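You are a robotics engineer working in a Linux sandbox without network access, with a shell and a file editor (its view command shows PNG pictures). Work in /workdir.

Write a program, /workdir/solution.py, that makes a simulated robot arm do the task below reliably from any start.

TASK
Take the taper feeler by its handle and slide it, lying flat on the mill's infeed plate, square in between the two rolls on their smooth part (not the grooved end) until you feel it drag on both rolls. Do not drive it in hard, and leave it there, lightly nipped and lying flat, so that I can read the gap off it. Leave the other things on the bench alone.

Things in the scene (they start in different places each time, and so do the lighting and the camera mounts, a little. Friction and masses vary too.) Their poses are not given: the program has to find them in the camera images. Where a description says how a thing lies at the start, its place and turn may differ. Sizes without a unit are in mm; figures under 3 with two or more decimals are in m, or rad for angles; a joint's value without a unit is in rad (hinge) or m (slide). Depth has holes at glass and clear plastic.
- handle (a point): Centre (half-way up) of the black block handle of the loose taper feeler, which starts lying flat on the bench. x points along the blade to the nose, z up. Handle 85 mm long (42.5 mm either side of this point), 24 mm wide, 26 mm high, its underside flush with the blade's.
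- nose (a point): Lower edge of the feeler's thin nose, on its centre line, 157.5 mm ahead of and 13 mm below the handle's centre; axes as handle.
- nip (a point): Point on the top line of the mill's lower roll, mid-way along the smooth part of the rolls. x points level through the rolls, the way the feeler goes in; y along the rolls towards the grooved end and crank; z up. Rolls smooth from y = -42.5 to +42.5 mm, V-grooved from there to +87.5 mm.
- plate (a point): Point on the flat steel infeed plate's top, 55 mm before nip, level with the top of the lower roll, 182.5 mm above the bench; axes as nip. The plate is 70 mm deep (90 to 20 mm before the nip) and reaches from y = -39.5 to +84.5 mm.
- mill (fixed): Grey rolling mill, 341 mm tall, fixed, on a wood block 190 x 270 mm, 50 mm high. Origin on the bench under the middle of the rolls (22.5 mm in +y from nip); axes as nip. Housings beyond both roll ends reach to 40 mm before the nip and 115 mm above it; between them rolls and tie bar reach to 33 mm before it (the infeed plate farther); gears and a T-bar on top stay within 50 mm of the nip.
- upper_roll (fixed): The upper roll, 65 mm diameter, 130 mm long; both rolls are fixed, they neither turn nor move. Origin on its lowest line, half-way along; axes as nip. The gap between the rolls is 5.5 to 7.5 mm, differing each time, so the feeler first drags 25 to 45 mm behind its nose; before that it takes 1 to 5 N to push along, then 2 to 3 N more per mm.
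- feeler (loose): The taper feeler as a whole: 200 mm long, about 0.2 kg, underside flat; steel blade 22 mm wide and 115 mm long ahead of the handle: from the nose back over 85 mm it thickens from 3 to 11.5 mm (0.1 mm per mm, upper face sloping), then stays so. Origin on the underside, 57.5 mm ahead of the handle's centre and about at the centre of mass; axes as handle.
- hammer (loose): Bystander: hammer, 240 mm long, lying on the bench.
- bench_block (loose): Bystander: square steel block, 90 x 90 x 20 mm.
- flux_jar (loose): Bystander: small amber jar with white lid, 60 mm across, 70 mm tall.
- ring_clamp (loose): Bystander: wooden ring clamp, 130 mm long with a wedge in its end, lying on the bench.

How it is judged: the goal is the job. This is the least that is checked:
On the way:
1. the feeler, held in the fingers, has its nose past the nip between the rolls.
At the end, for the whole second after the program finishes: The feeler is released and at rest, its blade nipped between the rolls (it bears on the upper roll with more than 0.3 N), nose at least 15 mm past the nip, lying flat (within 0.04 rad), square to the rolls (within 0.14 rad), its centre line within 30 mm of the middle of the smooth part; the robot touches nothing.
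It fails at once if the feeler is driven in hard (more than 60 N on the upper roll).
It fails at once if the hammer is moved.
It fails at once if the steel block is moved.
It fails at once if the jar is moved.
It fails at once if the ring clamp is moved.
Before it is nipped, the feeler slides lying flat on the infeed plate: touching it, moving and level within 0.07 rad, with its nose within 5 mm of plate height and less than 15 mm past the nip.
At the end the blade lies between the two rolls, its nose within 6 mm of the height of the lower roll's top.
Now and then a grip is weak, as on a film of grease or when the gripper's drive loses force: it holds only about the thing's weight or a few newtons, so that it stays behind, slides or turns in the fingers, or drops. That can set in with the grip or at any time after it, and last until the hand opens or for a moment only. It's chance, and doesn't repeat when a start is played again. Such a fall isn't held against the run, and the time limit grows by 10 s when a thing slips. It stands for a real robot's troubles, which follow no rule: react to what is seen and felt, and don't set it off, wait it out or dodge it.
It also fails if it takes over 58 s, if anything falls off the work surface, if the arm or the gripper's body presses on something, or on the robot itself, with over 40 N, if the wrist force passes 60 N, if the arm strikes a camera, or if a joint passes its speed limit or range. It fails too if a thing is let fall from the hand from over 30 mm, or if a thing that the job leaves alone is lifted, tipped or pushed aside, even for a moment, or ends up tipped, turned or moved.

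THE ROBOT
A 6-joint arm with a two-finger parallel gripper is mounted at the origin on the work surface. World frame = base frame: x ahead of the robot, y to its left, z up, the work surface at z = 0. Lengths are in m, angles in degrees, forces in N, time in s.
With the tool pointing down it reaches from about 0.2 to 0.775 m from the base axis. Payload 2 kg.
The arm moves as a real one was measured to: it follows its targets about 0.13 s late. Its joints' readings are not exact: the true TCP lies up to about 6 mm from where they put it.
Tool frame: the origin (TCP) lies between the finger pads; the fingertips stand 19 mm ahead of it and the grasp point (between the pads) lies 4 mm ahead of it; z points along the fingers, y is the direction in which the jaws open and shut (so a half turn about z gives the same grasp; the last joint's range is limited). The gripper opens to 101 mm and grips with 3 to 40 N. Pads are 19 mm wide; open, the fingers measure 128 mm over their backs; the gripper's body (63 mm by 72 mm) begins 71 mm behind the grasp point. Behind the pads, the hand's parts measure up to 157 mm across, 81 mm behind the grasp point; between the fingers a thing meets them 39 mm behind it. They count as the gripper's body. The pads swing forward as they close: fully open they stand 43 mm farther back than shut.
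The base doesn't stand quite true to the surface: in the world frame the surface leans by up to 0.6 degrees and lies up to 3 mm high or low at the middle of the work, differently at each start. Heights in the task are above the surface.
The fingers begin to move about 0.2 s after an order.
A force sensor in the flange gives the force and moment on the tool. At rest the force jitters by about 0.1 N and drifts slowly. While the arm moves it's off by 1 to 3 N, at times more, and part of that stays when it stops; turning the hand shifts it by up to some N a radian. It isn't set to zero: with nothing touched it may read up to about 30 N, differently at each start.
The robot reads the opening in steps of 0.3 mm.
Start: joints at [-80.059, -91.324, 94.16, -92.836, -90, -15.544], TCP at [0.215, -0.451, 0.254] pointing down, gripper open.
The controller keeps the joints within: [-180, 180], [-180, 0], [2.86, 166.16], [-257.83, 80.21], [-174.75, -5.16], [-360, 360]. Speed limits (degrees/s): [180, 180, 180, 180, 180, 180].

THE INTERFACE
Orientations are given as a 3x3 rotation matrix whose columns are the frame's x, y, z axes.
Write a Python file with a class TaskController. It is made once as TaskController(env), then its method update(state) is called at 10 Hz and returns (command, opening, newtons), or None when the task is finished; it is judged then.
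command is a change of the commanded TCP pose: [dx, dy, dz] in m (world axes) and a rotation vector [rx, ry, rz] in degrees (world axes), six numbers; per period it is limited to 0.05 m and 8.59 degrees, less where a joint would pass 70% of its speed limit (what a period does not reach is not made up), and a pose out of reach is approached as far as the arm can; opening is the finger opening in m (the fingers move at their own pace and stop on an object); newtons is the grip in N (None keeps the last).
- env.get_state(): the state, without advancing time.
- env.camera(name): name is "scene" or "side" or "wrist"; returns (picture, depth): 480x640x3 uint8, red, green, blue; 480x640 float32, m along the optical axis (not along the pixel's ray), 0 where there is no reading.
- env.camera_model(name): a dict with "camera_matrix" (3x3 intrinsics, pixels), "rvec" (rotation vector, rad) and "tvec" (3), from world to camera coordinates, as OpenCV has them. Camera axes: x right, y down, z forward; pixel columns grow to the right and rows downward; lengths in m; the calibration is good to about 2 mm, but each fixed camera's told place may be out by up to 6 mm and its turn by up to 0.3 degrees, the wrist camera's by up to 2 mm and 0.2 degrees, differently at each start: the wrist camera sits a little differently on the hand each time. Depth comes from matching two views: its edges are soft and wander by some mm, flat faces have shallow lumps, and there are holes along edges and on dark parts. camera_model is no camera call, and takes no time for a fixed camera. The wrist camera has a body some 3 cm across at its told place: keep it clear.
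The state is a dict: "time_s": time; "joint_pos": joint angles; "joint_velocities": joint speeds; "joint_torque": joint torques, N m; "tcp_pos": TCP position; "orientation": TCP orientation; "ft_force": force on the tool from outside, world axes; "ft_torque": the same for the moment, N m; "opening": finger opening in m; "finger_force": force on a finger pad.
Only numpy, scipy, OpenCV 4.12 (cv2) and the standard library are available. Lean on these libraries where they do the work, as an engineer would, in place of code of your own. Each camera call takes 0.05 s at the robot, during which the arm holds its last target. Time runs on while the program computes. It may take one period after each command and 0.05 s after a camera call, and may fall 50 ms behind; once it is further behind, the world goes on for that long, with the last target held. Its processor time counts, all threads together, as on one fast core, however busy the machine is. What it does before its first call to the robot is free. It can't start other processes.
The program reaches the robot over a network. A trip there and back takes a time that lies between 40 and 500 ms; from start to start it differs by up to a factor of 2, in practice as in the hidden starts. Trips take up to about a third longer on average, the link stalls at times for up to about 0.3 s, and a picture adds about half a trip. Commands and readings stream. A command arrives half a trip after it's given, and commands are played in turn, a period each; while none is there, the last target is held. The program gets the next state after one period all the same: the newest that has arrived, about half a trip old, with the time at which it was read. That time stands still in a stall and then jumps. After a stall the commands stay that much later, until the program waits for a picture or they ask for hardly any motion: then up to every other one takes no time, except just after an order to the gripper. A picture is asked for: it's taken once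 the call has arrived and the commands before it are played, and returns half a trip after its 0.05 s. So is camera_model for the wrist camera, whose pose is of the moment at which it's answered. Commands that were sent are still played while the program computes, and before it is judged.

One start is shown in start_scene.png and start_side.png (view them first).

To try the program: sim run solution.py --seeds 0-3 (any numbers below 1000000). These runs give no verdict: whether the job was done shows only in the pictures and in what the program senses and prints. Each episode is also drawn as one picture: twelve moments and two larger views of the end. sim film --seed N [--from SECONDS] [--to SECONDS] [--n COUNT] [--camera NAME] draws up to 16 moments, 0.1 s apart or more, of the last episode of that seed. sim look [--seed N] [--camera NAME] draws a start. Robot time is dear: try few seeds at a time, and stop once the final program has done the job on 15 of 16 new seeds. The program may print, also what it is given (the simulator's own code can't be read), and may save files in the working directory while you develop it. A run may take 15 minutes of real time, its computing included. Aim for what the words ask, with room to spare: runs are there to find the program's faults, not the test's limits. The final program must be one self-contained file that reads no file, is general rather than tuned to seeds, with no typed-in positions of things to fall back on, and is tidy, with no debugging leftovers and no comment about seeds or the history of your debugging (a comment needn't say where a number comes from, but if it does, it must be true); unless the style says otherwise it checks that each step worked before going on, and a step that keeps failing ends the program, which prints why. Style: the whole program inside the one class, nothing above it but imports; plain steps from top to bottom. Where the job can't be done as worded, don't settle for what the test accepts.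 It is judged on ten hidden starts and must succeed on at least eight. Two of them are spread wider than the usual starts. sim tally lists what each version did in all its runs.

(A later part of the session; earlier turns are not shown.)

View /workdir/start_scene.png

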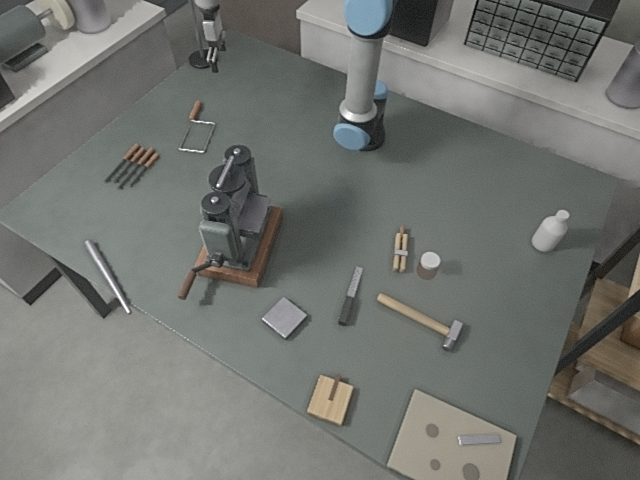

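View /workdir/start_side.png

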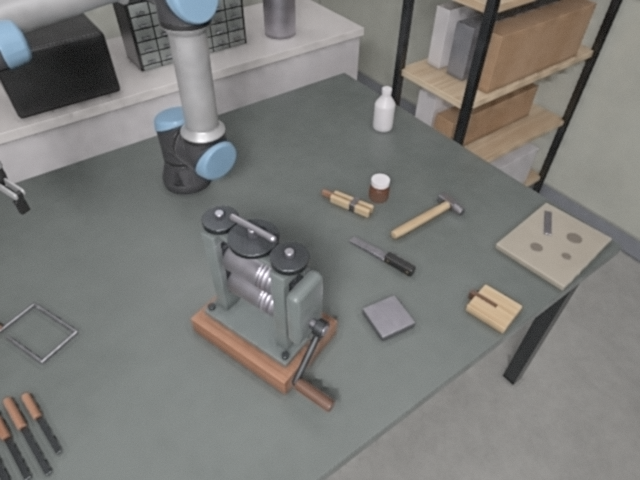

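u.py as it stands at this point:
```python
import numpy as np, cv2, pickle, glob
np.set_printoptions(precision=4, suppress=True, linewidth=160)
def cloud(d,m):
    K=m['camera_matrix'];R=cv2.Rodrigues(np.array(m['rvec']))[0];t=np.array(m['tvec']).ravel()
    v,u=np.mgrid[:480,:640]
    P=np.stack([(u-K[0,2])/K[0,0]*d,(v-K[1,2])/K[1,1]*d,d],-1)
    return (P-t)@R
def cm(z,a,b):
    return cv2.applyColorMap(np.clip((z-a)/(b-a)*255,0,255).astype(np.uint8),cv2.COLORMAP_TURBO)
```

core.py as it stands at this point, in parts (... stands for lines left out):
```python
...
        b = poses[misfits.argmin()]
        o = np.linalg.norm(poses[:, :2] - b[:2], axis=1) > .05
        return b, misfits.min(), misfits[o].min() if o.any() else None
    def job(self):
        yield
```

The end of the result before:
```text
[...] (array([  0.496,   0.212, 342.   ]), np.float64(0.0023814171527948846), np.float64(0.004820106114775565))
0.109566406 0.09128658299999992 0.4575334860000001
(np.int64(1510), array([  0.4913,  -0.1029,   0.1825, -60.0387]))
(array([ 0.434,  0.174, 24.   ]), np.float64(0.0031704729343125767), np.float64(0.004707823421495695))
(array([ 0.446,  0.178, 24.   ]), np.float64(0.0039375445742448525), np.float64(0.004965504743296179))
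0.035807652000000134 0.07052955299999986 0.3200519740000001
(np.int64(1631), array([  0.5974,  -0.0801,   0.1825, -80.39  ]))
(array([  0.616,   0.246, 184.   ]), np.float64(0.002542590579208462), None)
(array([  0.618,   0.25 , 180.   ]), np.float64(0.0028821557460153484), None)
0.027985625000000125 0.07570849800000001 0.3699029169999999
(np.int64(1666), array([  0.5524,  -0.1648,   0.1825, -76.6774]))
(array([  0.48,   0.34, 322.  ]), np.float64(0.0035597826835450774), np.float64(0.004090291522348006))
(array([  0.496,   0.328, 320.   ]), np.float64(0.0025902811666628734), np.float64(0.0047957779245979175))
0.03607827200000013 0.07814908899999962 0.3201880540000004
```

```bash
cd /workdir; python3 - <<'E'
s=open('core.py').read()
s=s[:s.index('    def job(self):')]
s+='''
    def snap(self, tag):
        pic, d = self.env.camera('wrist'); m = self.env.camera_model('wrist')
        self.rec['pics'][tag] = (pic, d, m, self.pose.copy(), self.env.get_state())
        return self.view(pic, d, m)

    def job(self):
        import pickle, os
        self.rec = dict(pics={}, log=[])
        self.tag = ''
        for c in self.job2():
            self.rec['log'].append((self.tag, self.pose.copy(), self.state))
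            yield c
        pickle.dump(self.rec, open('/workdir/data/e_%d.pkl' % (abs(self.nip[0])*1000), 'wb'))

    def job2(self):
        views = [self.look(n) for n in ('scene', 'side')]
        nip = self.nip = self.find_mill(views)[1]
        f = self.find_feeler(views[0])[0]
        print(nip, f)
        M = self.turn(nip[3]); T = self.TILT
        at = lambda x, y, z: np.r_[nip[:3] + M @ [x, y, z], nip[3], T, 0]
        self.tag = 'tomill'
        up = self.pose + [0, 0, .17, 0, 0, 0]
        over = at(-.17, 0, .24)
        yield from self.move(up, over, at(-.15, 0, .09), speed=.35)
        yield from self.wait(.5)
        v = self.snap('mill')
        h = v['height']; P = v['points']; L = (P - nip[:3]) @ M
        k = (abs(L[..., 0] + .06) < .015) & (abs(L[..., 1] - .02) < .03) & (abs(h - .18) < .02)
        nip[2] = np.median(P[k][:, 2]); print('plate', nip[2], np.median(h[k]))
        hd = nip[3] + (f[2] - nip[3] + 180) % 360 - 180
        F = self.turn(hd)
        self.tag = 'tofeeler'
        yield from self.move(np.r_[f[:2], .30, hd, T, 0], np.r_[f[:2] + F[:2, 0] * .03, .14, hd, T, 0])
        yield from self.wait(.5)
        v = self.snap('feeler')
        f, a, b = self.find_feeler(v, f[:2]); print(f, a, b, v['bench'])
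        hd = nip[3] + (f[2] - nip[3] + 180) % 360 - 180
        F = self.turn(hd)
        z = v['bench'] @ np.r_[f[:2], 1]
        g = np.r_[f[:2] + F[:2, 0] * .012, z + .025, hd, T, 0]
        self.tag = 'down'
        yield from self.move(g + [0, 0, .04, 0, 0, 0], g, speed=.12)
        yield from self.wait(.5)
        self.snap('pre')
        self.tag = 'close'
        self.opening = 0.0
        yield from self.wait(1.3)
        self.snap('grip')
        self.tag = 'lift'
        yield from self.move(g + [0, 0, .03, 0, 0, 0], speed=.1)
        yield from self.wait(.6)
        self.snap('lift')
        self.tag = 'carry'
        yield from self.move(np.r_[g[:2], .24, g[3:]], at(-.23, 0, .06), at(-.18, 0, .04))
        self.tag = 'hover'
        yield from self.wait(1.2)
        self.snap('hover')
        yield from self.wait(.2)
        f0 = self.state['ft_force']
        self.tag = 'touch'
        for i in range(80):
            if self.state['ft_force'][2] - f0[2] > 3: break
            yield self.step_to(self.pose - [0, 0, .0005, 0, 0, 0])
        self.tag = 'touched'
        yield from self.wait(.8)
        self.snap('touch')
        self.tag = 'slide'
        for i in range(110):
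            d = M.T @ (self.state['ft_force'] - f0)
            if d[0] < -9: break
            yield self.step_to(self.pose + np.r_[M @ [.001, 0, np.clip((d[2] - 2) * .00005, -.0003, .0003)], 0, 0, 0])
        self.tag = 'nipped'
        yield from self.wait(.8)
        self.snap('nipped')
        self.opening = .05
        self.tag = 'open'
        yield from self.wait(1.2)
        self.snap('open')
        self.tag = 'away'
        yield from self.move(self.pose + np.r_[M @ [-.02, 0, .07], 0, 0, 0], speed=.1)
        yield from self.wait(.5)
        self.snap('away')
'''
open('exp.py','w').write(s)
E
sim run exp.py --seeds 0-1; ls data pics
```

```text
seed 0: ran (34.36 s, 0.21 s of it while the program computed)
  peaks (forces smoothed over 0.04 s; joint_speed as a share of its limit): {'wrist_N': 34.94, 'joint_speed': 0.42}
  printed:
    [ 5.97418015e-01 -8.01197908e-02  1.82500000e-01 -8.03900369e+01] [  0.616   0.246 184.   ]
    plate 0.18901099513886283 0.18268087391882695
    [  0.624   0.25  180.   ] 0.0019182849263043081 None [0.00799509 0.00799541 0.00114697]
seed 1: ran (32.78 s, 0.1 s of it while the program computed)
  peaks (forces smoothed over 0.04 s; joint_speed as a share of its limit): {'wrist_N': 35.51, 'joint_speed': 0.3}
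  printed:
    [  0.59457893  -0.23304083   0.1825     -47.25191054] [5.00e-01 2.22e-01 3.42e+02]
    plate 0.18728123962878507 0.18240546561118037
    [4.96e-01 2.22e-01 3.42e+02] 0.0019536069751783644 None [-0.00175778  0.00053627  0.00542432]
seed 0 drawn, picture: /workdir/pics/film_6_0.png
seed 1 drawn, picture: /workdir/pics/film_6_1.png
2 run
data:
e_594.pkl
e_597.pkl
p1288_1799214760.pkl
p1289_1799214759.pkl
p1290_1799214760.pkl
p1291_1799214759.pkl

pics:
film_6_0.png
film_6_1.png
look_1.png
look_2.png
look_3.png
look_4.png
look_5.png
look_6.png
look_7.png
```

View /workdir/pics/film_6_0.png

```bash
cd /workdir; cat > lg.py <<'E'
from u import *
import sys
from core import TaskController as T
r=pickle.load(open(sys.argv[1],'rb'))
M=T.turn(r['log'][-1][1][3]);f0=r['log'][0][2]
for i,(tag,p,s) in enumerate(r['log']):
    if tag in('tomill','tofeeler','carry','slide') and i%3: continue
    print(f"{s['time_s']:5.2f} {tag:8s} cmd",(M.T@p[:3]*1000).round(1),'err',(M.T@(s['tcp_pos']-p[:3])*1000).round(1),'F',(M.T@(s['ft_force']-f0['ft_force'])).round(2),'T',(M.T@(s['ft_torque']-f0['ft_torque'])).round(3),round(s['opening']*1000,1),round(s['finger_force'],1))
ims=[]
for k,(pic,d,m,p,s) in r['pics'].items():
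    z=cloud(d,m)[...,2]; a=cm(z,0,.04) if k in('feeler','pre','grip') else cm(z,.03,.07) if k=='lift' else cm(z,.17,.23);a[d==0]=0
    ims.append(np.hstack([pic[...,::-1],a]))
cv2.imwrite('m.png',np.vstack([np.hstack(ims[i:i+2]) for i in range(0,10,2)]))
E
python3 lg.py data/e_597.pkl
```

View /workdir/m.png

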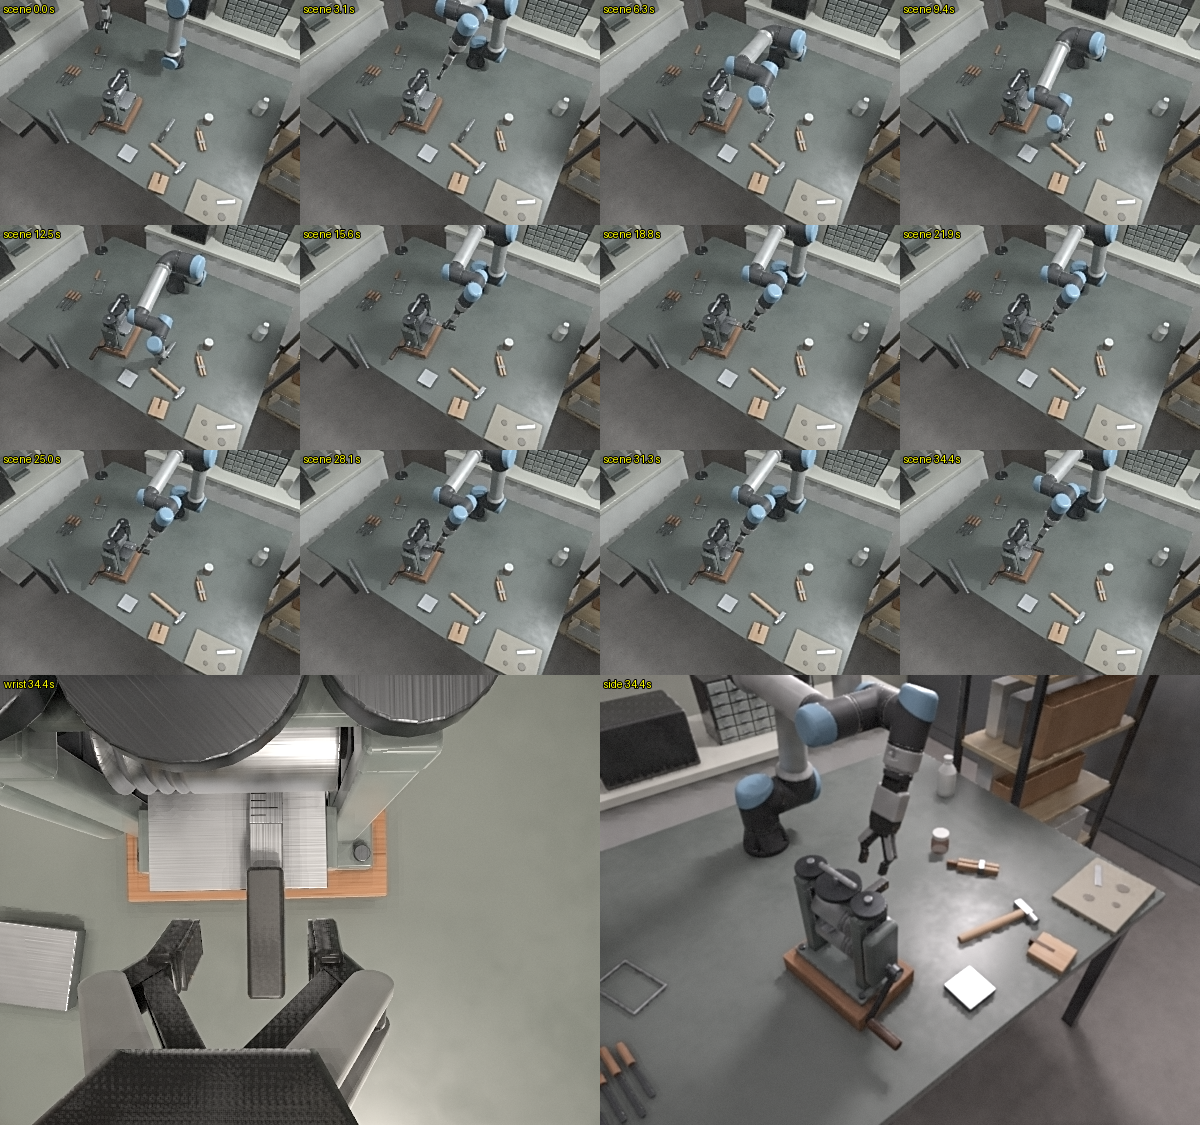

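```text
 0.00 tomill   cmd [480.9 136.8 260.9] err [ 0.   0.  -6.9] F [0. 0. 0.] T [0. 0. 0.] 100.8 0.0
 0.72 tomill   cmd [480.9 136.8 323. ] err [ -0.1  -0.  -56.9] F [ 0.05 -0.56 -1.52] T [-0.002  0.017  0.01 ] 98.3 0.0
 1.02 tomill   cmd [464.6 151.9 404.2] err [ 16.6 -15.  -77.8] F [-0.45  1.57 -1.31] T [-0.011 -0.026  0.001] 62.7 0.0
 1.32 tomill   cmd [403.3 208.9 423.7] err [ 60.  -55.  -21.1] F [ 0.5  -1.34 -0.2 ] T [-0.07  -0.049 -0.011] 59.9 0.0
 1.62 tomill   cmd [327.5 279.4 423.5] err [ 75.2 -68.7   0. ] F [-0.35  0.18  0.8 ] T [-0.044  0.115  0.005] 59.9 0.0
 1.92 tomill   cmd [251.7 349.9 423.3] err [ 77.5 -70.9   0.4] F [ 0.79  1.06 -0.2 ] T [-0.03   0.255  0.014] 59.9 0.0
 2.23 tomill   cmd [175.8 420.3 423. ] err [ 75.6 -69.1   0.3] F [ 1.01 -0.39 -0.51] T [-0.048  0.351  0.016] 59.9 0.0
 2.52 tomill   cmd [100.  490.8 422.8] err [ 75.9 -69.4   0.4] F [ 1.2  -0.65 -1.21] T [-0.016  0.495  0.024] 59.9 0.0
 2.83 tomill   cmd [ 34.8 552.9 410.5] err [ 65.4 -61.1  12.8] F [ 0.71  0.61 -1.24] T [-0.031  0.588  0.046] 59.9 0.0
 3.12 tomill   cmd [ 19.6 575.7 340.9] err [ 17.  -23.3  67.2] F [ 0.74  1.43 -1.32] T [0.069 0.762 0.061] 59.9 0.0
 3.42 tomill   cmd [ 27.8 575.7 279.3] err [-7.  -0.3 60.8] F [ 0.94  1.09 -0.93] T [0.07  0.816 0.071] 59.9 0.0
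 3.72 tomill   cmd [ 28.7 575.7 272.5] err [-1.2 -0.   9.4] F [ 1.31  1.02 -2.21] T [0.038 0.807 0.057] 59.9 0.0
 4.02 tomill   cmd [ 28.7 575.7 272.5] err [-0.  -0.   0.1] F [ 0.85  1.   -1.36] T [0.023 0.783 0.073] 59.9 0.0
 4.52 tofeeler cmd [ 14.6 581.8 274.8] err [13.  -5.7 -2.1] F [ 1.57  0.99 -1.66] T [0.012 0.73  0.033] 59.9 0.0
 4.82 tofeeler cmd [-18.3 596.  280.2] err [ 29.8 -12.8  -4.7] F [ 2.71  1.58 -2.31] T [0.148 0.723 0.058] 59.9 0.0
 5.12 tofeeler cmd [-53.6 611.2 285.9] err [ 31.9 -13.3  -5.1] F [ 3.53  1.84 -2.36] T [0.47  0.673 0.05 ] 59.9 0.0
 5.42 tofeeler cmd [-89.  626.5 291.7] err [ 31.  -12.9  -4.9] F [ 5.28  2.79 -2.35] T [0.743 0.452 0.079] 59.9 0.0
 5.72 tofeeler cmd [-122.7  640.3  293.3] err [ 29.4 -11.5  -0.7] F [ 8.26  3.41 -0.98] T [0.912 0.156 0.046] 59.9 0.0
 6.03 tofeeler cmd [-139.9  638.9  250.7] err [15.3  1.9 38.8] F [ 8.21  2.34 -0.27] T [ 0.957 -0.119  0.044] 59.9 0.0
 6.33 tofeeler cmd [-142.   624.9  173.8] err [ 2.4 13.6 68.6] F [9.35 1.   0.28] T [ 0.978 -0.223  0.069] 59.9 0.0
 6.62 tofeeler cmd [-142.6  618.6  140. ] err [ 0.6  6.3 31.7] F [ 8.5   1.48 -1.82] T [ 0.975 -0.256  0.068] 59.9 0.0
 6.92 tofeeler cmd [-142.6  618.6  140. ] err [0.1 0.1 1.1] F [ 8.54  1.47 -1.35] T [ 0.959 -0.26   0.061] 59.9 0.0
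 7.22 down     cmd [-142.7  619.4  137.9] err [ 0.1 -0.8  2.1] F [ 8.81  1.59 -1.27] T [ 0.94  -0.262  0.051] 59.9 0.0
 7.49 down     cmd [-142.8  621.   133.8] err [ 0.2 -2.5  6.2] F [ 8.77  1.57 -1.15] T [ 0.945 -0.244  0.064] 59.9 0.0
 7.59 down     cmd [-143.   623.5  127.5] err [ 0.4 -4.5 11.6] F [ 8.81  1.64 -1.25] T [ 0.933 -0.258  0.053] 59.9 0.0
 7.70 down     cmd [-143.2  626.8  119.2] err [ 0.4 -6.6 16.9] F [ 8.69  1.43 -1.36] T [ 0.935 -0.261  0.049] 59.9 0.0
 7.80 down     cmd [-143.4  631.   108.8] err [ 0.6 -8.8 22.4] F [ 8.59  1.63 -0.99] T [ 0.9   -0.27   0.056] 59.9 0.0
 7.90 down     cmd [-143.7  635.1   98.4] err [  0.6 -10.1  25.8] F [ 8.33  1.43 -0.69] T [ 0.927 -0.27   0.058] 59.9 0.0
 7.99 down     cmd [-143.9  638.8   87.9] err [  0.7 -10.5  28. ] F [ 9.38  0.47 -1.32] T [ 0.93  -0.272  0.071] 59.9 0.0
 8.09 down     cmd [-144.1  641.6   77.2] err [ 0.6 -9.3 28.6] F [ 8.6   1.26 -0.91] T [ 0.961 -0.288  0.046] 59.9 0.0
 8.19 down     cmd [-144.2  643.6   66.4] err [ 0.5 -7.5 29. ] F [ 8.58  1.38 -1.02] T [ 0.955 -0.313  0.055] 59.9 0.0
 8.29 down     cmd [-144.3  644.8   55.5] err [ 0.4 -5.3 29.4] F [ 9.27  1.9  -1.8 ] T [ 0.975 -0.332  0.07 ] 59.9 0.0
 8.39 down     cmd [-144.3  645.1   46.6] err [ 0.2 -3.2 28.2] F [ 9.3   1.24 -0.65] T [ 0.965 -0.318  0.05 ] 59.9 0.0
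 8.50 down     cmd [-144.3  645.1   39.9] err [ 0.1 -1.3 23.4] F [ 8.91  1.6  -1.38] T [ 0.972 -0.319  0.057] 59.9 0.0
 8.60 down     cmd [-144.3  645.1   35.4] err [ 0.1 -0.4 17.9] F [ 9.73  1.6  -1.86] T [ 0.968 -0.34   0.057] 59.9 0.0
 8.70 down     cmd [-144.3  645.1   33.1] err [ 0.  -0.1 11.9] F [ 9.55  1.31 -1.31] T [ 0.974 -0.319  0.047] 59.9 0.0
 8.80 down     cmd [-144.3  645.1   33.1] err [ 0.  -0.1  5.8] F [ 9.12  1.73 -1.74] T [ 0.97  -0.32   0.052] 59.9 0.0
 8.90 down     cmd [-144.3  645.1   33.1] err [ 0.  -0.1  2. ] F [ 9.38  1.25 -1.76] T [ 0.965 -0.317  0.039] 59.9 0.0
 9.00 down     cmd [-144.3  645.1   33.1] err [ 0.  -0.1  0.4] F [ 9.43  1.17 -1.28] T [ 0.949 -0.335  0.065] 59.9 0.0
 9.09 down     cmd [-144.3  645.1   33.1] err [ 0.  -0.   0.1] F [ 9.29  0.96 -1.19] T [ 0.943 -0.338  0.073] 59.9 0.0
 9.19 down     cmd [-144.3  645.1   33.1] err [0.  0.  0.1] F [ 9.47  1.01 -1.21] T [ 0.941 -0.32   0.062] 59.9 0.0
 9.29 close    cmd [-144.3  645.1   33.1] err [-0.   0.1  0. ] F [ 9.4   1.27 -1.41] T [ 0.935 -0.318  0.064] 59.9 0.0
 9.62 close    cmd [-144.3  645.1   33.1] err [-0.  0.  0.] F [ 9.28  1.23 -1.07] T [ 0.955 -0.313  0.062] 59.9 0.0
 9.72 close    cmd [-144.3  645.1   33.1] err [0. 0. 0.] F [ 9.32  1.03 -1.34] T [ 0.937 -0.314  0.051] 59.9 0.0
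 9.82 close    cmd [-144.3  645.1   33.1] err [0. 0. 0.] F [ 9.46  1.17 -1.57] T [ 0.952 -0.325  0.066] 54.9 0.0
 9.93 close    cmd [-144.3  645.1   33.1] err [ 0. -0.  0.] F [ 9.42  1.34 -1.47] T [ 0.948 -0.322  0.054] 42.3 0.0
10.03 close    cmd [-144.3  645.1   33.1] err [ 0.  0. -0.] F [ 9.38  1.18 -1.44] T [ 0.932 -0.329  0.052] 28.6 0.0
10.13 close    cmd [-144.3  645.1   33.1] err [0.  0.2 0.4] F [9.55 2.07 2.8 ] T [ 0.654 -0.277  0.066] 22.7 37.3
10.22 close    cmd [-144.3  645.1   33.1] err [0.  0.2 0.4] F [9.23 1.91 2.85] T [ 0.649 -0.257  0.076] 22.7 37.4
10.32 close    cmd [-144.3  645.1   33.1] err [0.  0.2 0.3] F [9.21 1.85 2.89] T [ 0.662 -0.267  0.071] 22.7 37.4
10.43 close    cmd [-144.3  645.1   33.1] err [0.1 0.2 0.4] F [9.45 2.08 2.77] T [ 0.659 -0.261  0.093] 22.7 37.4
10.53 close    cmd [-144.3  645.1   33.1] err [0.  0.2 0.4] F [9.29 2.03 2.67] T [ 0.648 -0.249  0.072] 22.7 37.4
10.62 close    cmd [-144.3  645.1   33.1] err [0.  0.2 0.4] F [9.31 1.84 2.82] T [ 0.658 -0.25   0.079] 22.7 37.4
10.73 close    cmd [-144.3  645.1   33.1] err [0.  0.2 0.4] F [9.37 1.87 2.46] T [ 0.654 -0.247  0.063] 22.7 37.4
10.82 lift     cmd [-144.3  645.1   34.6] err [ 0.1  0.2 -1.1] F [9.44 1.92 2.73] T [ 0.634 -0.251  0.075] 22.7 37.4
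11.10 lift     cmd [-144.3  645.1   37.6] err [ 0.   0.2 -4.1] F [9.49 2.04 2.15] T [ 0.769 -0.275  0.072] 22.7 37.4
11.19 lift     cmd [-144.3  645.1   42.1] err [ 0.   0.  -8.4] F [ 8.94  1.25 -3.4 ] T [ 1.254 -0.355  0.04 ] 22.7 36.7
11.30 lift     cmd [-144.3  645.1   48.1] err [  0.1  -0.1 -12.6] F [ 9.35  1.02 -4.36] T [ 1.397 -0.384  0.057] 22.7 36.6
11.40 lift     cmd [-144.3  645.1   54.1] err [  0.   -0.1 -15.1] F [ 9.36  1.34 -4.82] T [ 1.385 -0.405  0.044] 22.7 36.6
11.50 lift     cmd [-144.3  645.1   58.6] err [  0.1  -0.  -14.7] F [ 9.19  1.28 -5.73] T [ 1.364 -0.387  0.053] 22.7 36.6
11.60 lift     cmd [-144.3  645.1   61.6] err [  0.   -0.  -11.9] F [ 9.11  1.04 -4.47] T [ 1.342 -0.377  0.074] 22.7 36.6
11.70 lift     cmd [-144.3  645.1   63.1] err [ 0.  -0.  -8.1] F [ 9.49  1.23 -4.47] T [ 1.362 -0.386  0.062] 22.7 36.6
11.80 lift     cmd [-144.3  645.1   63.1] err [ 0.   0.  -4.1] F [ 9.09  1.57 -4.4 ] T [ 1.358 -0.378  0.054] 22.7 36.6
11.89 lift     cmd [-144.3  645.1   63.1] err [ 0.   0.  -1.7] F [ 9.67  1.8  -4.86] T [ 1.373 -0.389  0.061] 22.7 36.6
12.00 lift     cmd [-144.3  645.1   63.1] err [ 0.   0.  -0.4] F [ 9.27  1.62 -4.74] T [ 1.369 -0.358  0.073] 22.7 36.6
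12.10 lift     cmd [-144.3  645.1   63.1] err [ 0.   0.  -0.2] F [ 9.33  1.49 -4.98] T [ 1.381 -0.379  0.082] 22.7 36.6
12.20 lift     cmd [-144.3  645.1   63.1] err [ 0.  -0.  -0.2] F [ 9.21  1.66 -4.79] T [ 1.387 -0.392  0.064] 22.7 36.6
12.30 lift     cmd [-144.3  645.1   63.1] err [ 0.  -0.  -0.2] F [ 9.09  1.48 -4.95] T [ 1.381 -0.379  0.04 ] 22.7 36.6
12.78 carry    cmd [-144.3  645.1   99. ] err [  0.   -0.2 -33.1] F [ 8.86  1.56 -5.9 ] T [ 1.455 -0.39   0.07 ] 22.7 36.6
13.07 carry    cmd [-144.2  645.1  182.2] err [ -0.1   0.2 -73.7] F [ 9.03  2.17 -5.64] T [ 1.442 -0.388  0.051] 22.7 36.6
13.38 carry    cmd [-136.1  639.   235.3] err [ -7.3   6.2 -45.3] F [ 8.22  1.81 -4.47] T [ 1.356 -0.306  0.049] 22.7 36.6
13.68 carry    cmd [-117.7  625.3  242.6] err [-16.   12.3  -6.4] F [ 7.98  2.82 -3.41] T [ 1.348 -0.083  0.04 ] 22.7 36.6
13.97 carry    cmd [-98.2 610.7 244.5] err [-17.7  13.3  -2.2] F [ 6.29  2.46 -3.1 ] T [1.29  0.33  0.054] 22.7 36.5
14.28 carry    cmd [-78.6 596.1 246.4] err [-17.7  13.3  -1.9] F [ 5.07  3.58 -4.38] T [1.067 0.774 0.08 ] 22.7 36.6
14.57 carry    cmd [-55.7 582.3 246.4] err [-21.2  12.7   0. ] F [ 2.97  3.14 -3.94] T [0.653 1.054 0.082] 22.7 36.6
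14.87 carry    cmd [-17.1 575.9 235.2] err [-35.    6.2   9.9] F [ 1.38  1.22 -5.  ] T [0.216 1.202 0.062] 22.7 36.6
15.18 hover    cmd [ -1.3 575.7 229. ] err [-13.2   0.3   4.9] F [ 0.77  1.29 -3.82] T [0.052 1.143 0.076] 22.7 36.6
15.27 hover    cmd [ -1.3 575.7 229. ] err [-5.4 -0.   1.9] F [ 1.28  1.29 -4.37] T [0.035 1.139 0.045] 22.7 36.6
15.38 hover    cmd [ -1.3 575.7 229. ] err [-1.1 -0.1  0.2] F [ 1.37  1.39 -4.27] T [0.041 1.14  0.05 ] 22.7 36.6
15.47 hover    cmd [ -1.3 575.7 229. ] err [-0.3 -0.1 -0.2] F [ 0.85  1.18 -4.28] T [0.042 1.178 0.064] 22.7 36.6
15.57 hover    cmd [ -1.3 575.7 229. ] err [-0.1 -0.1 -0.3] F [ 0.89  1.11 -3.91] T [0.04  1.194 0.094] 22.7 36.6
15.68 hover    cmd [ -1.3 575.7 229. ] err [-0.1 -0.1 -0.3] F [ 0.88  1.38 -4.01] T [0.035 1.209 0.067] 22.7 36.6
15.77 hover    cmd [ -1.3 575.7 229. ] err [-0.1 -0.1 -0.3] F [ 0.92  1.24 -4.02] T [0.026 1.207 0.07 ] 22.7 36.6
15.87 hover    cmd [ -1.3 575.7 229. ] err [-0.1 -0.1 -0.3] F [ 0.67  1.23 -4.11] T [0.06  1.223 0.068] 22.7 36.6
15.97 hover    cmd [ -1.3 575.7 229. ] err [-0.1 -0.1 -0.3] F [ 0.77  1.34 -4.2 ] T [0.034 1.209 0.052] 22.7 36.6
16.07 hover    cmd [ -1.3 575.7 229. ] err [-0.1 -0.1 -0.3] F [ 0.78  1.16 -4.06] T [0.031 1.192 0.071] 22.7 36.6
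16.18 hover    cmd [ -1.3 575.7 229. ] err [-0.1 -0.1 -0.2] F [ 0.78  1.21 -4.07] T [0.043 1.211 0.062] 22.7 36.6
16.27 hover    cmd [ -1.3 575.7 229. ] err [-0.1 -0.1 -0.3] F [ 0.77  1.22 -4.06] T [0.041 1.21  0.055] 22.7 36.6
16.38 hover    cmd [ -1.3 575.7 229. ] err [-0.1 -0.1 -0.3] F [ 0.87  1.13 -4.32] T [0.036 1.208 0.078] 22.7 36.6
16.66 hover    cmd [ -1.3 575.7 229. ] err [-0.1 -0.1 -0.3] F [ 0.81  1.29 -4.1 ] T [0.029 1.194 0.059] 22.7 36.6
16.75 touch    cmd [ -1.3 575.7 228.5] err [-0.1 -0.1  0.2] F [ 0.6   1.16 -4.14] T [0.042 1.201 0.053] 22.7 36.6
16.86 touch    cmd [ -1.3 575.7 228. ] err [-0.1 -0.1  0.7] F [ 0.81  1.28 -4.05] T [0.045 1.193 0.054] 22.7 36.6
16.96 touch    cmd [ -1.3 575.7 227.5] err [-0.1 -0.1  1. ] F [ 0.97  1.17 -4.16] T [0.045 1.202 0.062] 22.7 36.6
17.06 touch    cmd [ -1.3 575.7 227. ] err [-0.1 -0.1  1. ] F [ 0.91  1.4  -3.78] T [0.045 1.191 0.05 ] 22.7 36.6
17.16 touch    cmd [ -1.3 575.7 226.5] err [-0.1 -0.1  1. ] F [ 0.79  1.18 -3.7 ] T [0.039 1.202 0.078] 22.7 36.6
17.26 touch    cmd [ -1.3 575.7 226. ] err [-0.1 -0.1  1.1] F [ 0.98  1.28 -3.83] T [0.028 1.194 0.074] 22.7 36.6
17.36 touch    cmd [ -1.3 575.7 225.5] err [-0.1 -0.1  1.1] F [ 1.22  1.1  -3.97] T [0.037 1.173 0.069] 22.7 36.6
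17.46 touch    cmd [ -1.3 575.7 225. ] err [-0.1 -0.1  1. ] F [ 1.17  1.17 -4.04] T [0.028 1.193 0.058] 22.7 36.6
17.55 touch    cmd [ -1.3 575.7 224.5] err [-0.1 -0.1  1.1] F [ 1.22  1.28 -4.29] T [0.039 1.187 0.063] 22.7 36.6
17.66 touch    cmd [ -1.3 575.7 224. ] err [-0.1 -0.1  1. ] F [ 1.07  0.97 -4.13] T [0.043 1.196 0.055] 22.7 36.6
17.76 touch    cmd [ -1.3 575.7 223.5] err [-0.1 -0.1  1.1] F [ 1.01  0.92 -3.98] T [0.021 1.208 0.05 ] 22.7 36.6
17.85 touch    cmd [ -1.3 575.7 223. ] err [-0.1 -0.1  1.1] F [ 0.77  1.15 -4.23] T [0.029 1.184 0.068] 22.7 36.6
17.96 touch    cmd [ -1.3 575.7 222.5] err [-0.1 -0.1  1.1] F [ 0.95  1.24 -3.85] T [0.054 1.179 0.056] 22.7 36.6
18.05 touch    cmd [ -1.3 575.7 222. ] err [-0.1 -0.1  1.1] F [ 1.08  1.41 -3.62] T [0.049 1.2   0.074] 22.7 36.6
18.16 touch    cmd [ -1.3 575.7 221.5] err [-0.1 -0.1  1.1] F [ 1.09  1.37 -3.78] T [0.036 1.198 0.066] 22.7 36.6
18.26 touch    cmd [ -1.3 575.7 221. ] err [-0.1 -0.1  1.1] F [ 1.19  1.25 -3.72] T [0.04  1.198 0.052] 22.7 36.6
18.36 touch    cmd [ -1.3 575.7 220.5] err [-0.1 -0.1  1. ] F [ 1.26  1.32 -3.58] T [0.042 1.188 0.052] 22.7 36.6
18.38 touch    cmd [ -1.3 575.7 220. ] err [-0.1 -0.1  1.5] F [ 1.11  1.32 -3.56] T [0.05  1.193 0.045] 22.7 36.6
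18.55 touch    cmd [ -1.3 575.7 219.5] err [-0.1 -0.1  1.1] F [ 1.14  1.36 -3.46] T [0.041 1.18  0.071] 22.7 36.6
18.66 touch    cmd [ -1.3 575.7 219. ] err [-0.1 -0.1  1.1] F [ 1.17  1.48 -3.97] T [0.045 1.183 0.072] 22.7 36.6
18.75 touch    cmd [ -1.3 575.7 218.5] err [-0.1 -0.1  1.1] F [ 1.21  1.24 -3.74] T [0.049 1.181 0.049] 22.7 36.6
18.86 touch    cmd [ -1.3 575.7 218. ] err [-0.1 -0.1  1.1] F [ 0.9   1.37 -3.67] T [0.046 1.196 0.054] 22.7 36.6
18.96 touch    cmd [ -1.3 575.7 217.5] err [-0.1 -0.1  1.1] F [ 1.34  1.46 -3.68] T [0.042 1.17  0.065] 22.7 36.6
19.06 touch    cmd [ -1.3 575.7 217. ] err [-0.1 -0.1  1.1] F [ 1.44  1.32 -3.6 ] T [0.053 1.179 0.076] 22.7 36.6
19.16 touch    cmd [ -1.3 575.7 216.5] err [-0.1 -0.1  1.1] F [ 1.22  1.3  -3.64] T [0.046 1.181 0.073] 22.7 36.6
19.26 touch    cmd [ -1.3 575.7 216. ] err [-0.1 -0.1  1.1] F [ 0.99  1.24 -3.79] T [0.055 1.187 0.058] 22.7 36.6
19.36 touch    cmd [ -1.3 575.7 215.5] err [-0.1 -0.1  1.1] F [ 1.23  0.99 -4.29] T [0.036 1.186 0.069] 22.7 36.6
19.46 touch    cmd [ -1.3 575.7 215. ] err [-0.1 -0.1  1.1] F [ 1.04  1.22 -3.64] T [0.057 1.17  0.071] 22.7 36.6
19.56 touch    cmd [ -1.3 575.7 214.5] err [-0.1 -0.1  1.2] F [ 1.03  1.61 -3.04] T [0.036 1.086 0.063] 22.7 36.7
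19.66 touch    cmd [ -1.3 575.7 214. ] err [-0.  -0.1  1.2] F [ 0.43  1.34 -2.43] T [0.039 0.997 0.078] 22.7 36.7
19.75 touch    cmd [ -1.3 575.7 213.5] err [-0.  -0.   1.3] F [ 0.63  1.14 -1.27] T [0.023 0.853 0.035] 22.7 36.9
19.86 touched  cmd [ -1.3 575.7 213.5] err [0. 0. 1.] F [ 0.47  1.18 -0.13] T [0.002 0.681 0.012] 22.7 37.0
19.96 touched  cmd [ -1.3 575.7 213.5] err [0.  0.1 0.6] F [0.19 1.1  0.98] T [-0.005  0.531  0.016] 22.7 37.1
20.05 touched  cmd [ -1.3 575.7 213.5] err [0.  0.1 0.3] F [0.1  0.93 1.13] T [-0.014  0.474 -0.001] 22.7 37.1
20.16 touched  cmd [ -1.3 575.7 213.5] err [0.  0.1 0.3] F [-0.1   1.17  1.39] T [-0.041  0.47  -0.004] 22.7 37.1
20.26 touched  cmd [ -1.3 575.7 213.5] err [0.  0.1 0.3] F [-0.17  1.13  1.51] T [-0.05   0.464 -0.006] 22.7 37.1
20.36 touched  cmd [ -1.3 575.7 213.5] err [0.1 0.1 0.3] F [-0.27  1.01  1.47] T [-0.043  0.481  0.007] 22.7 37.1
20.46 touched  cmd [ -1.3 575.7 213.5] err [0.  0.1 0.3] F [-0.06  1.06  1.45] T [-0.043  0.462 -0.023] 22.7 37.1
20.56 touched  cmd [ -1.3 575.7 213.5] err [0.  0.1 0.3] F [-0.01  1.04  1.48] T [-0.05   0.467 -0.012] 22.7 37.1
20.93 slide    cmd [  0.7 575.7 213.9] err [-1.9  0.1 -0.1] F [0.   1.13 1.23] T [-0.03   0.451  0.013] 22.7 37.2
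21.23 slide    cmd [  3.7 575.7 214.3] err [-2.7  0.1 -0.2] F [0.14 1.72 0.48] T [0.083 0.617 0.07 ] 22.7 37.1
21.52 slide    cmd [  6.7 575.7 214.6] err [-2.7  0.1 -0.1] F [-0.49  1.29 -0.8 ] T [0.069 0.722 0.084] 22.7 37.0
21.82 slide    cmd [  9.7 575.7 214.7] err [-2.7  0.1 -0. ] F [-0.04  1.82 -1.17] T [0.046 0.784 0.073] 22.7 37.0
22.12 slide    cmd [ 12.7 575.7 214.9] err [-2.7  0.  -0.1] F [ 0.17  1.28 -1.4 ] T [0.061 0.828 0.064] 22.7 36.9
22.43 slide    cmd [ 15.7 575.7 214.9] err [-3.2  0.  -0.1] F [-0.14  1.63 -1.56] T [0.054 0.873 0.088] 22.7 36.9
22.73 slide    cmd [ 18.7 575.7 215. ] err [-3.8  0.  -0. ] F [ 0.33  1.25 -2.07] T [0.055 0.891 0.067] 22.7 36.9
23.03 slide    cmd [ 21.7 575.7 215. ] err [-3.7  0.  -0. ] F [ 0.27  1.12 -1.86] T [0.061 0.895 0.077] 22.7 36.9
23.33 slide    cmd [ 24.7 575.7 215. ] err [-3.7  0.  -0.1] F [-0.02  1.37 -2.1 ] T [0.071 0.94  0.067] 22.7 36.9
23.62 slide    cmd [ 27.7 575.7 215. ] err [-3.8 -0.  -0. ] F [ 0.49  1.5  -2.46] T [0.05  0.936 0.065] 22.7 36.8
23.93 slide    cmd [ 30.7 575.7 215. ] err [-3.7 -0.  -0. ] F [ 0.26  1.57 -2.57] T [0.063 0.939 0.07 ] 22.7 36.8
24.06 slide    cmd [ 33.7 575.7 214.9] err [-5.4  0.   0.1] F [ 0.22  1.32 -2.74] T [0.045 0.948 0.073] 22.7 36.8
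24.53 slide    cmd [ 36.7 575.7 215. ] err [-4.1  0.  -0. ] F [ 0.28  1.18 -1.6 ] T [0.05  0.905 0.08 ] 22.7 36.9
24.82 slide    cmd [ 39.7 575.7 215. ] err [-4.3 -0.  -0.1] F [-0.07  1.23 -2.35] T [0.065 0.921 0.08 ] 22.7 36.9
25.13 slide    cmd [ 42.7 575.7 215. ] err [-4.2 -0.  -0. ] F [ 0.27  1.39 -2.62] T [0.064 0.959 0.075] 22.7 36.9
25.43 slide    cmd [ 45.7 575.7 214.9] err [-4.3 -0.   0. ] F [ 0.2   1.38 -2.57] T [0.047 0.928 0.078] 22.7 36.8
25.73 slide    cmd [ 48.7 575.7 214.9] err [-4.3 -0.  -0. ] F [ 0.16  1.01 -1.55] T [0.056 0.924 0.069] 22.7 36.8
26.03 slide    cmd [ 51.7 575.7 215. ] err [-4.1 -0.  -0.1] F [ 0.3   1.4  -1.54] T [0.045 0.914 0.077] 22.7 36.9
26.32 slide    cmd [ 54.7 575.7 215. ] err [-4.3  0.  -0. ] F [ 0.37  1.05 -2.51] T [0.063 0.948 0.075] 22.7 36.9
26.62 slide    cmd [ 57.7 575.7 214.9] err [-4.2 -0.   0. ] F [ 0.5   1.11 -2.5 ] T [0.048 0.935 0.055] 22.7 36.8
26.92 slide    cmd [ 60.7 575.7 214.9] err [-4.3 -0.   0. ] F [ 0.26  1.25 -2.37] T [0.037 0.908 0.067] 22.7 36.8
27.23 slide    cmd [ 63.7 575.7 214.8] err [-4.3  0.   0. ] F [-0.05  1.41 -2.29] T [0.058 0.924 0.083] 22.7 36.8
27.53 slide    cmd [ 66.7 575.7 214.9] err [-4.5 -0.  -0. ] F [ 0.06  1.52 -1.66] T [0.055 0.914 0.06 ] 22.7 36.9
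27.83 slide    cmd [ 69.7 575.7 214.9] err [-4.5  0.  -0.1] F [-0.12  0.98 -2.13] T [0.045 0.93  0.08 ] 22.7 36.9
28.12 slide    cmd [ 72.7 575.7 215. ] err [-4.7  0.  -0.1] F [-1.65  1.39 -1.5 ] T [0.092 1.328 0.035] 22.7 37.0
28.42 slide    cmd [ 75.7 575.7 215.3] err [-5.5  0.2 -0.3] F [-7.83  0.5   0.97] T [ 0.096  2.947 -0.077] 22.7 37.4
28.73 nipped   cmd [ 77.7 575.7 215.6] err [-5.6  0.3 -0.6] F [-19.41  -0.03   3.66] T [-0.154  5.961 -0.291] 22.7 38.2
28.82 nipped   cmd [ 77.7 575.7 215.6] err [-5.3  0.4 -0.5] F [-22.07  -0.62   4.07] T [-0.171  6.728 -0.334] 22.7 38.3
28.93 nipped   cmd [ 77.7 575.7 215.6] err [-4.8  0.4 -0.5] F [-25.89  -0.56   4.97] T [-0.234  7.828 -0.386] 22.7 38.6
29.02 nipped   cmd [ 77.7 575.7 215.6] err [-4.3  0.4 -0.4] F [-30.44  -0.84   5.66] T [-0.319  9.015 -0.461] 22.7 38.8
29.13 nipped   cmd [ 77.7 575.7 215.6] err [-4.   0.4 -0.4] F [-32.68  -1.28   6.07] T [-0.396  9.751 -0.505] 22.7 39.0
29.23 nipped   cmd [ 77.7 575.7 215.6] err [-4.   0.4 -0.3] F [-33.32  -1.26   5.96] T [-0.433  9.9   -0.543] 22.7 39.0
29.32 nipped   cmd [ 77.7 575.7 215.6] err [-4.   0.4 -0.3] F [-33.14  -1.24   6.13] T [-0.443  9.939 -0.527] 22.7 39.0
29.43 nipped   cmd [ 77.7 575.7 215.6] err [-4.   0.4 -0.4] F [-33.26  -1.4    6.05] T [-0.431  9.915 -0.537] 22.7 39.0
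29.53 open     cmd [ 77.7 575.7 215.6] err [-4.   0.4 -0.3] F [-33.41  -1.39   5.87] T [-0.437  9.937 -0.549] 22.7 39.0
29.82 open     cmd [ 77.7 575.7 215.6] err [-4.   0.4 -0.3] F [-33.53  -1.36   6.05] T [-0.442  9.913 -0.54 ] 22.7 39.0
29.92 open     cmd [ 77.7 575.7 215.6] err [-4.   0.4 -0.4] F [-33.41  -1.32   6.02] T [-0.45   9.935 -0.549] 22.7 39.0
30.02 open     cmd [ 77.7 575.7 215.6] err [-1.2  0.2  0.2] F [ 1.33  1.17 -1.47] T [0.035 0.67  0.054] 28.8 0.0
30.12 open     cmd [ 77.7 575.7 215.6] err [-0.1  0.   0. ] F [ 0.59  1.34 -1.48] T [0.028 0.786 0.074] 41.4 0.0
30.15 open     cmd [ 77.7 575.7 215.6] err [-0.1  0.   0.1] F [ 0.83  1.24 -1.43] T [0.018 0.798 0.057] 44.5 0.0
30.15 open     cmd [ 77.7 575.7 215.6] err [-0.1  0.   0.1] F [ 0.83  1.24 -1.43] T [0.018 0.798 0.057] 44.5 0.0
30.43 open     cmd [ 77.7 575.7 215.6] err [-0.  0.  0.] F [ 0.61  1.51 -1.75] T [0.032 0.782 0.054] 50.1 0.0
30.52 open     cmd [ 77.7 575.7 215.6] err [-0.  0. -0.] F [ 0.75  1.44 -1.65] T [0.023 0.798 0.063] 50.1 0.0
30.62 open     cmd [ 77.7 575.7 215.6] err [-0.  0.  0.] F [ 0.78  1.39 -1.69] T [0.023 0.805 0.072] 50.1 0.0
30.73 open     cmd [ 77.7 575.7 215.6] err [0. 0. 0.] F [ 0.87  1.59 -1.7 ] T [0.026 0.801 0.083] 50.1 0.0
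30.82 open     cmd [ 77.7 575.7 215.6] err [ 0. -0.  0.] F [ 0.83  1.56 -1.68] T [0.041 0.8   0.077] 50.1 0.0
30.92 away     cmd [ 77.2 575.7 217.3] err [ 0.5  0.  -1.7] F [ 0.73  1.51 -1.66] T [0.044 0.791 0.063] 50.1 0.0
31.27 away     cmd [ 76.2 575.7 220.8] err [ 1.5 -0.  -5.3] F [ 0.78  1.6  -1.84] T [0.048 0.797 0.084] 50.1 0.0
31.38 away     cmd [ 74.7 575.7 226.1] err [ 2.7 -0.  -9.6] F [ 0.96  1.33 -2.19] T [0.019 0.809 0.062] 50.1 0.0
31.47 away     cmd [ 72.7 575.7 233.1] err [  4.1  -0.  -14.4] F [ 0.72  0.9  -1.92] T [0.024 0.794 0.059] 50.1 0.0
31.57 away     cmd [ 70.2 575.7 241.8] err [  5.4  -0.  -18.8] F [ 1.44  1.06 -2.18] T [0.039 0.793 0.065] 50.1 0.0
31.67 away     cmd [ 67.7 575.7 250.6] err [  6.3   0.  -22.2] F [ 1.21  1.8  -2.37] T [0.038 0.786 0.082] 50.1 0.0
31.77 away     cmd [ 65.2 575.7 259.3] err [  6.7   0.  -23.4] F [ 0.47  1.64 -2.45] T [0.031 0.81  0.052] 50.1 0.0
31.82 away     cmd [ 62.7 575.7 268.1] err [  8.    0.1 -28. ] F [ 1.11  2.03 -2.01] T [0.031 0.791 0.051] 50.1 0.0
31.82 away     cmd [ 60.7 575.7 275.1] err [ 10.    0.1 -35. ] F [ 1.11  2.03 -2.01] T [0.031 0.791 0.051] 50.1 0.0
32.08 away     cmd [ 59.2 575.7 280.3] err [  6.4   0.1 -22. ] F [ 1.16  1.5  -2.  ] T [0.021 0.781 0.067] 50.1 0.0
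32.17 away     cmd [ 58.2 575.7 283.8] err [  6.1  -0.  -21.5] F [ 1.05  1.01 -1.79] T [0.032 0.799 0.055] 50.1 0.0
32.27 away     cmd [ 57.7 575.7 285.6] err [  4.6   0.  -16.2] F [ 1.46  1.48 -2.2 ] T [0.039 0.779 0.07 ] 50.1 0.0
32.38 away     cmd [ 57.7 575.7 285.6] err [ 2.7  0.1 -9.2] F [ 1.35  1.33 -1.83] T [0.059 0.79  0.062] 50.1 0.0
32.48 away     cmd [ 57.7 575.7 285.6] err [ 1.3  0.1 -4.6] F [ 1.    1.37 -1.43] T [0.02  0.79  0.039] 50.1 0.0
32.57 away     cmd [ 57.7 575.7 285.6] err [ 0.5  0.  -1.7] F [ 1.29  1.31 -1.79] T [0.032 0.797 0.057] 50.1 0.0
32.67 away     cmd [ 57.7 575.7 285.6] err [ 0.2  0.  -0.3] F [ 1.58  1.4  -2.01] T [0.006 0.788 0.063] 50.1 0.0
32.77 away     cmd [ 57.7 575.7 285.6] err [ 0.  0. -0.] F [ 1.34  1.37 -1.62] T [0.025 0.781 0.073] 50.1 0.0
```

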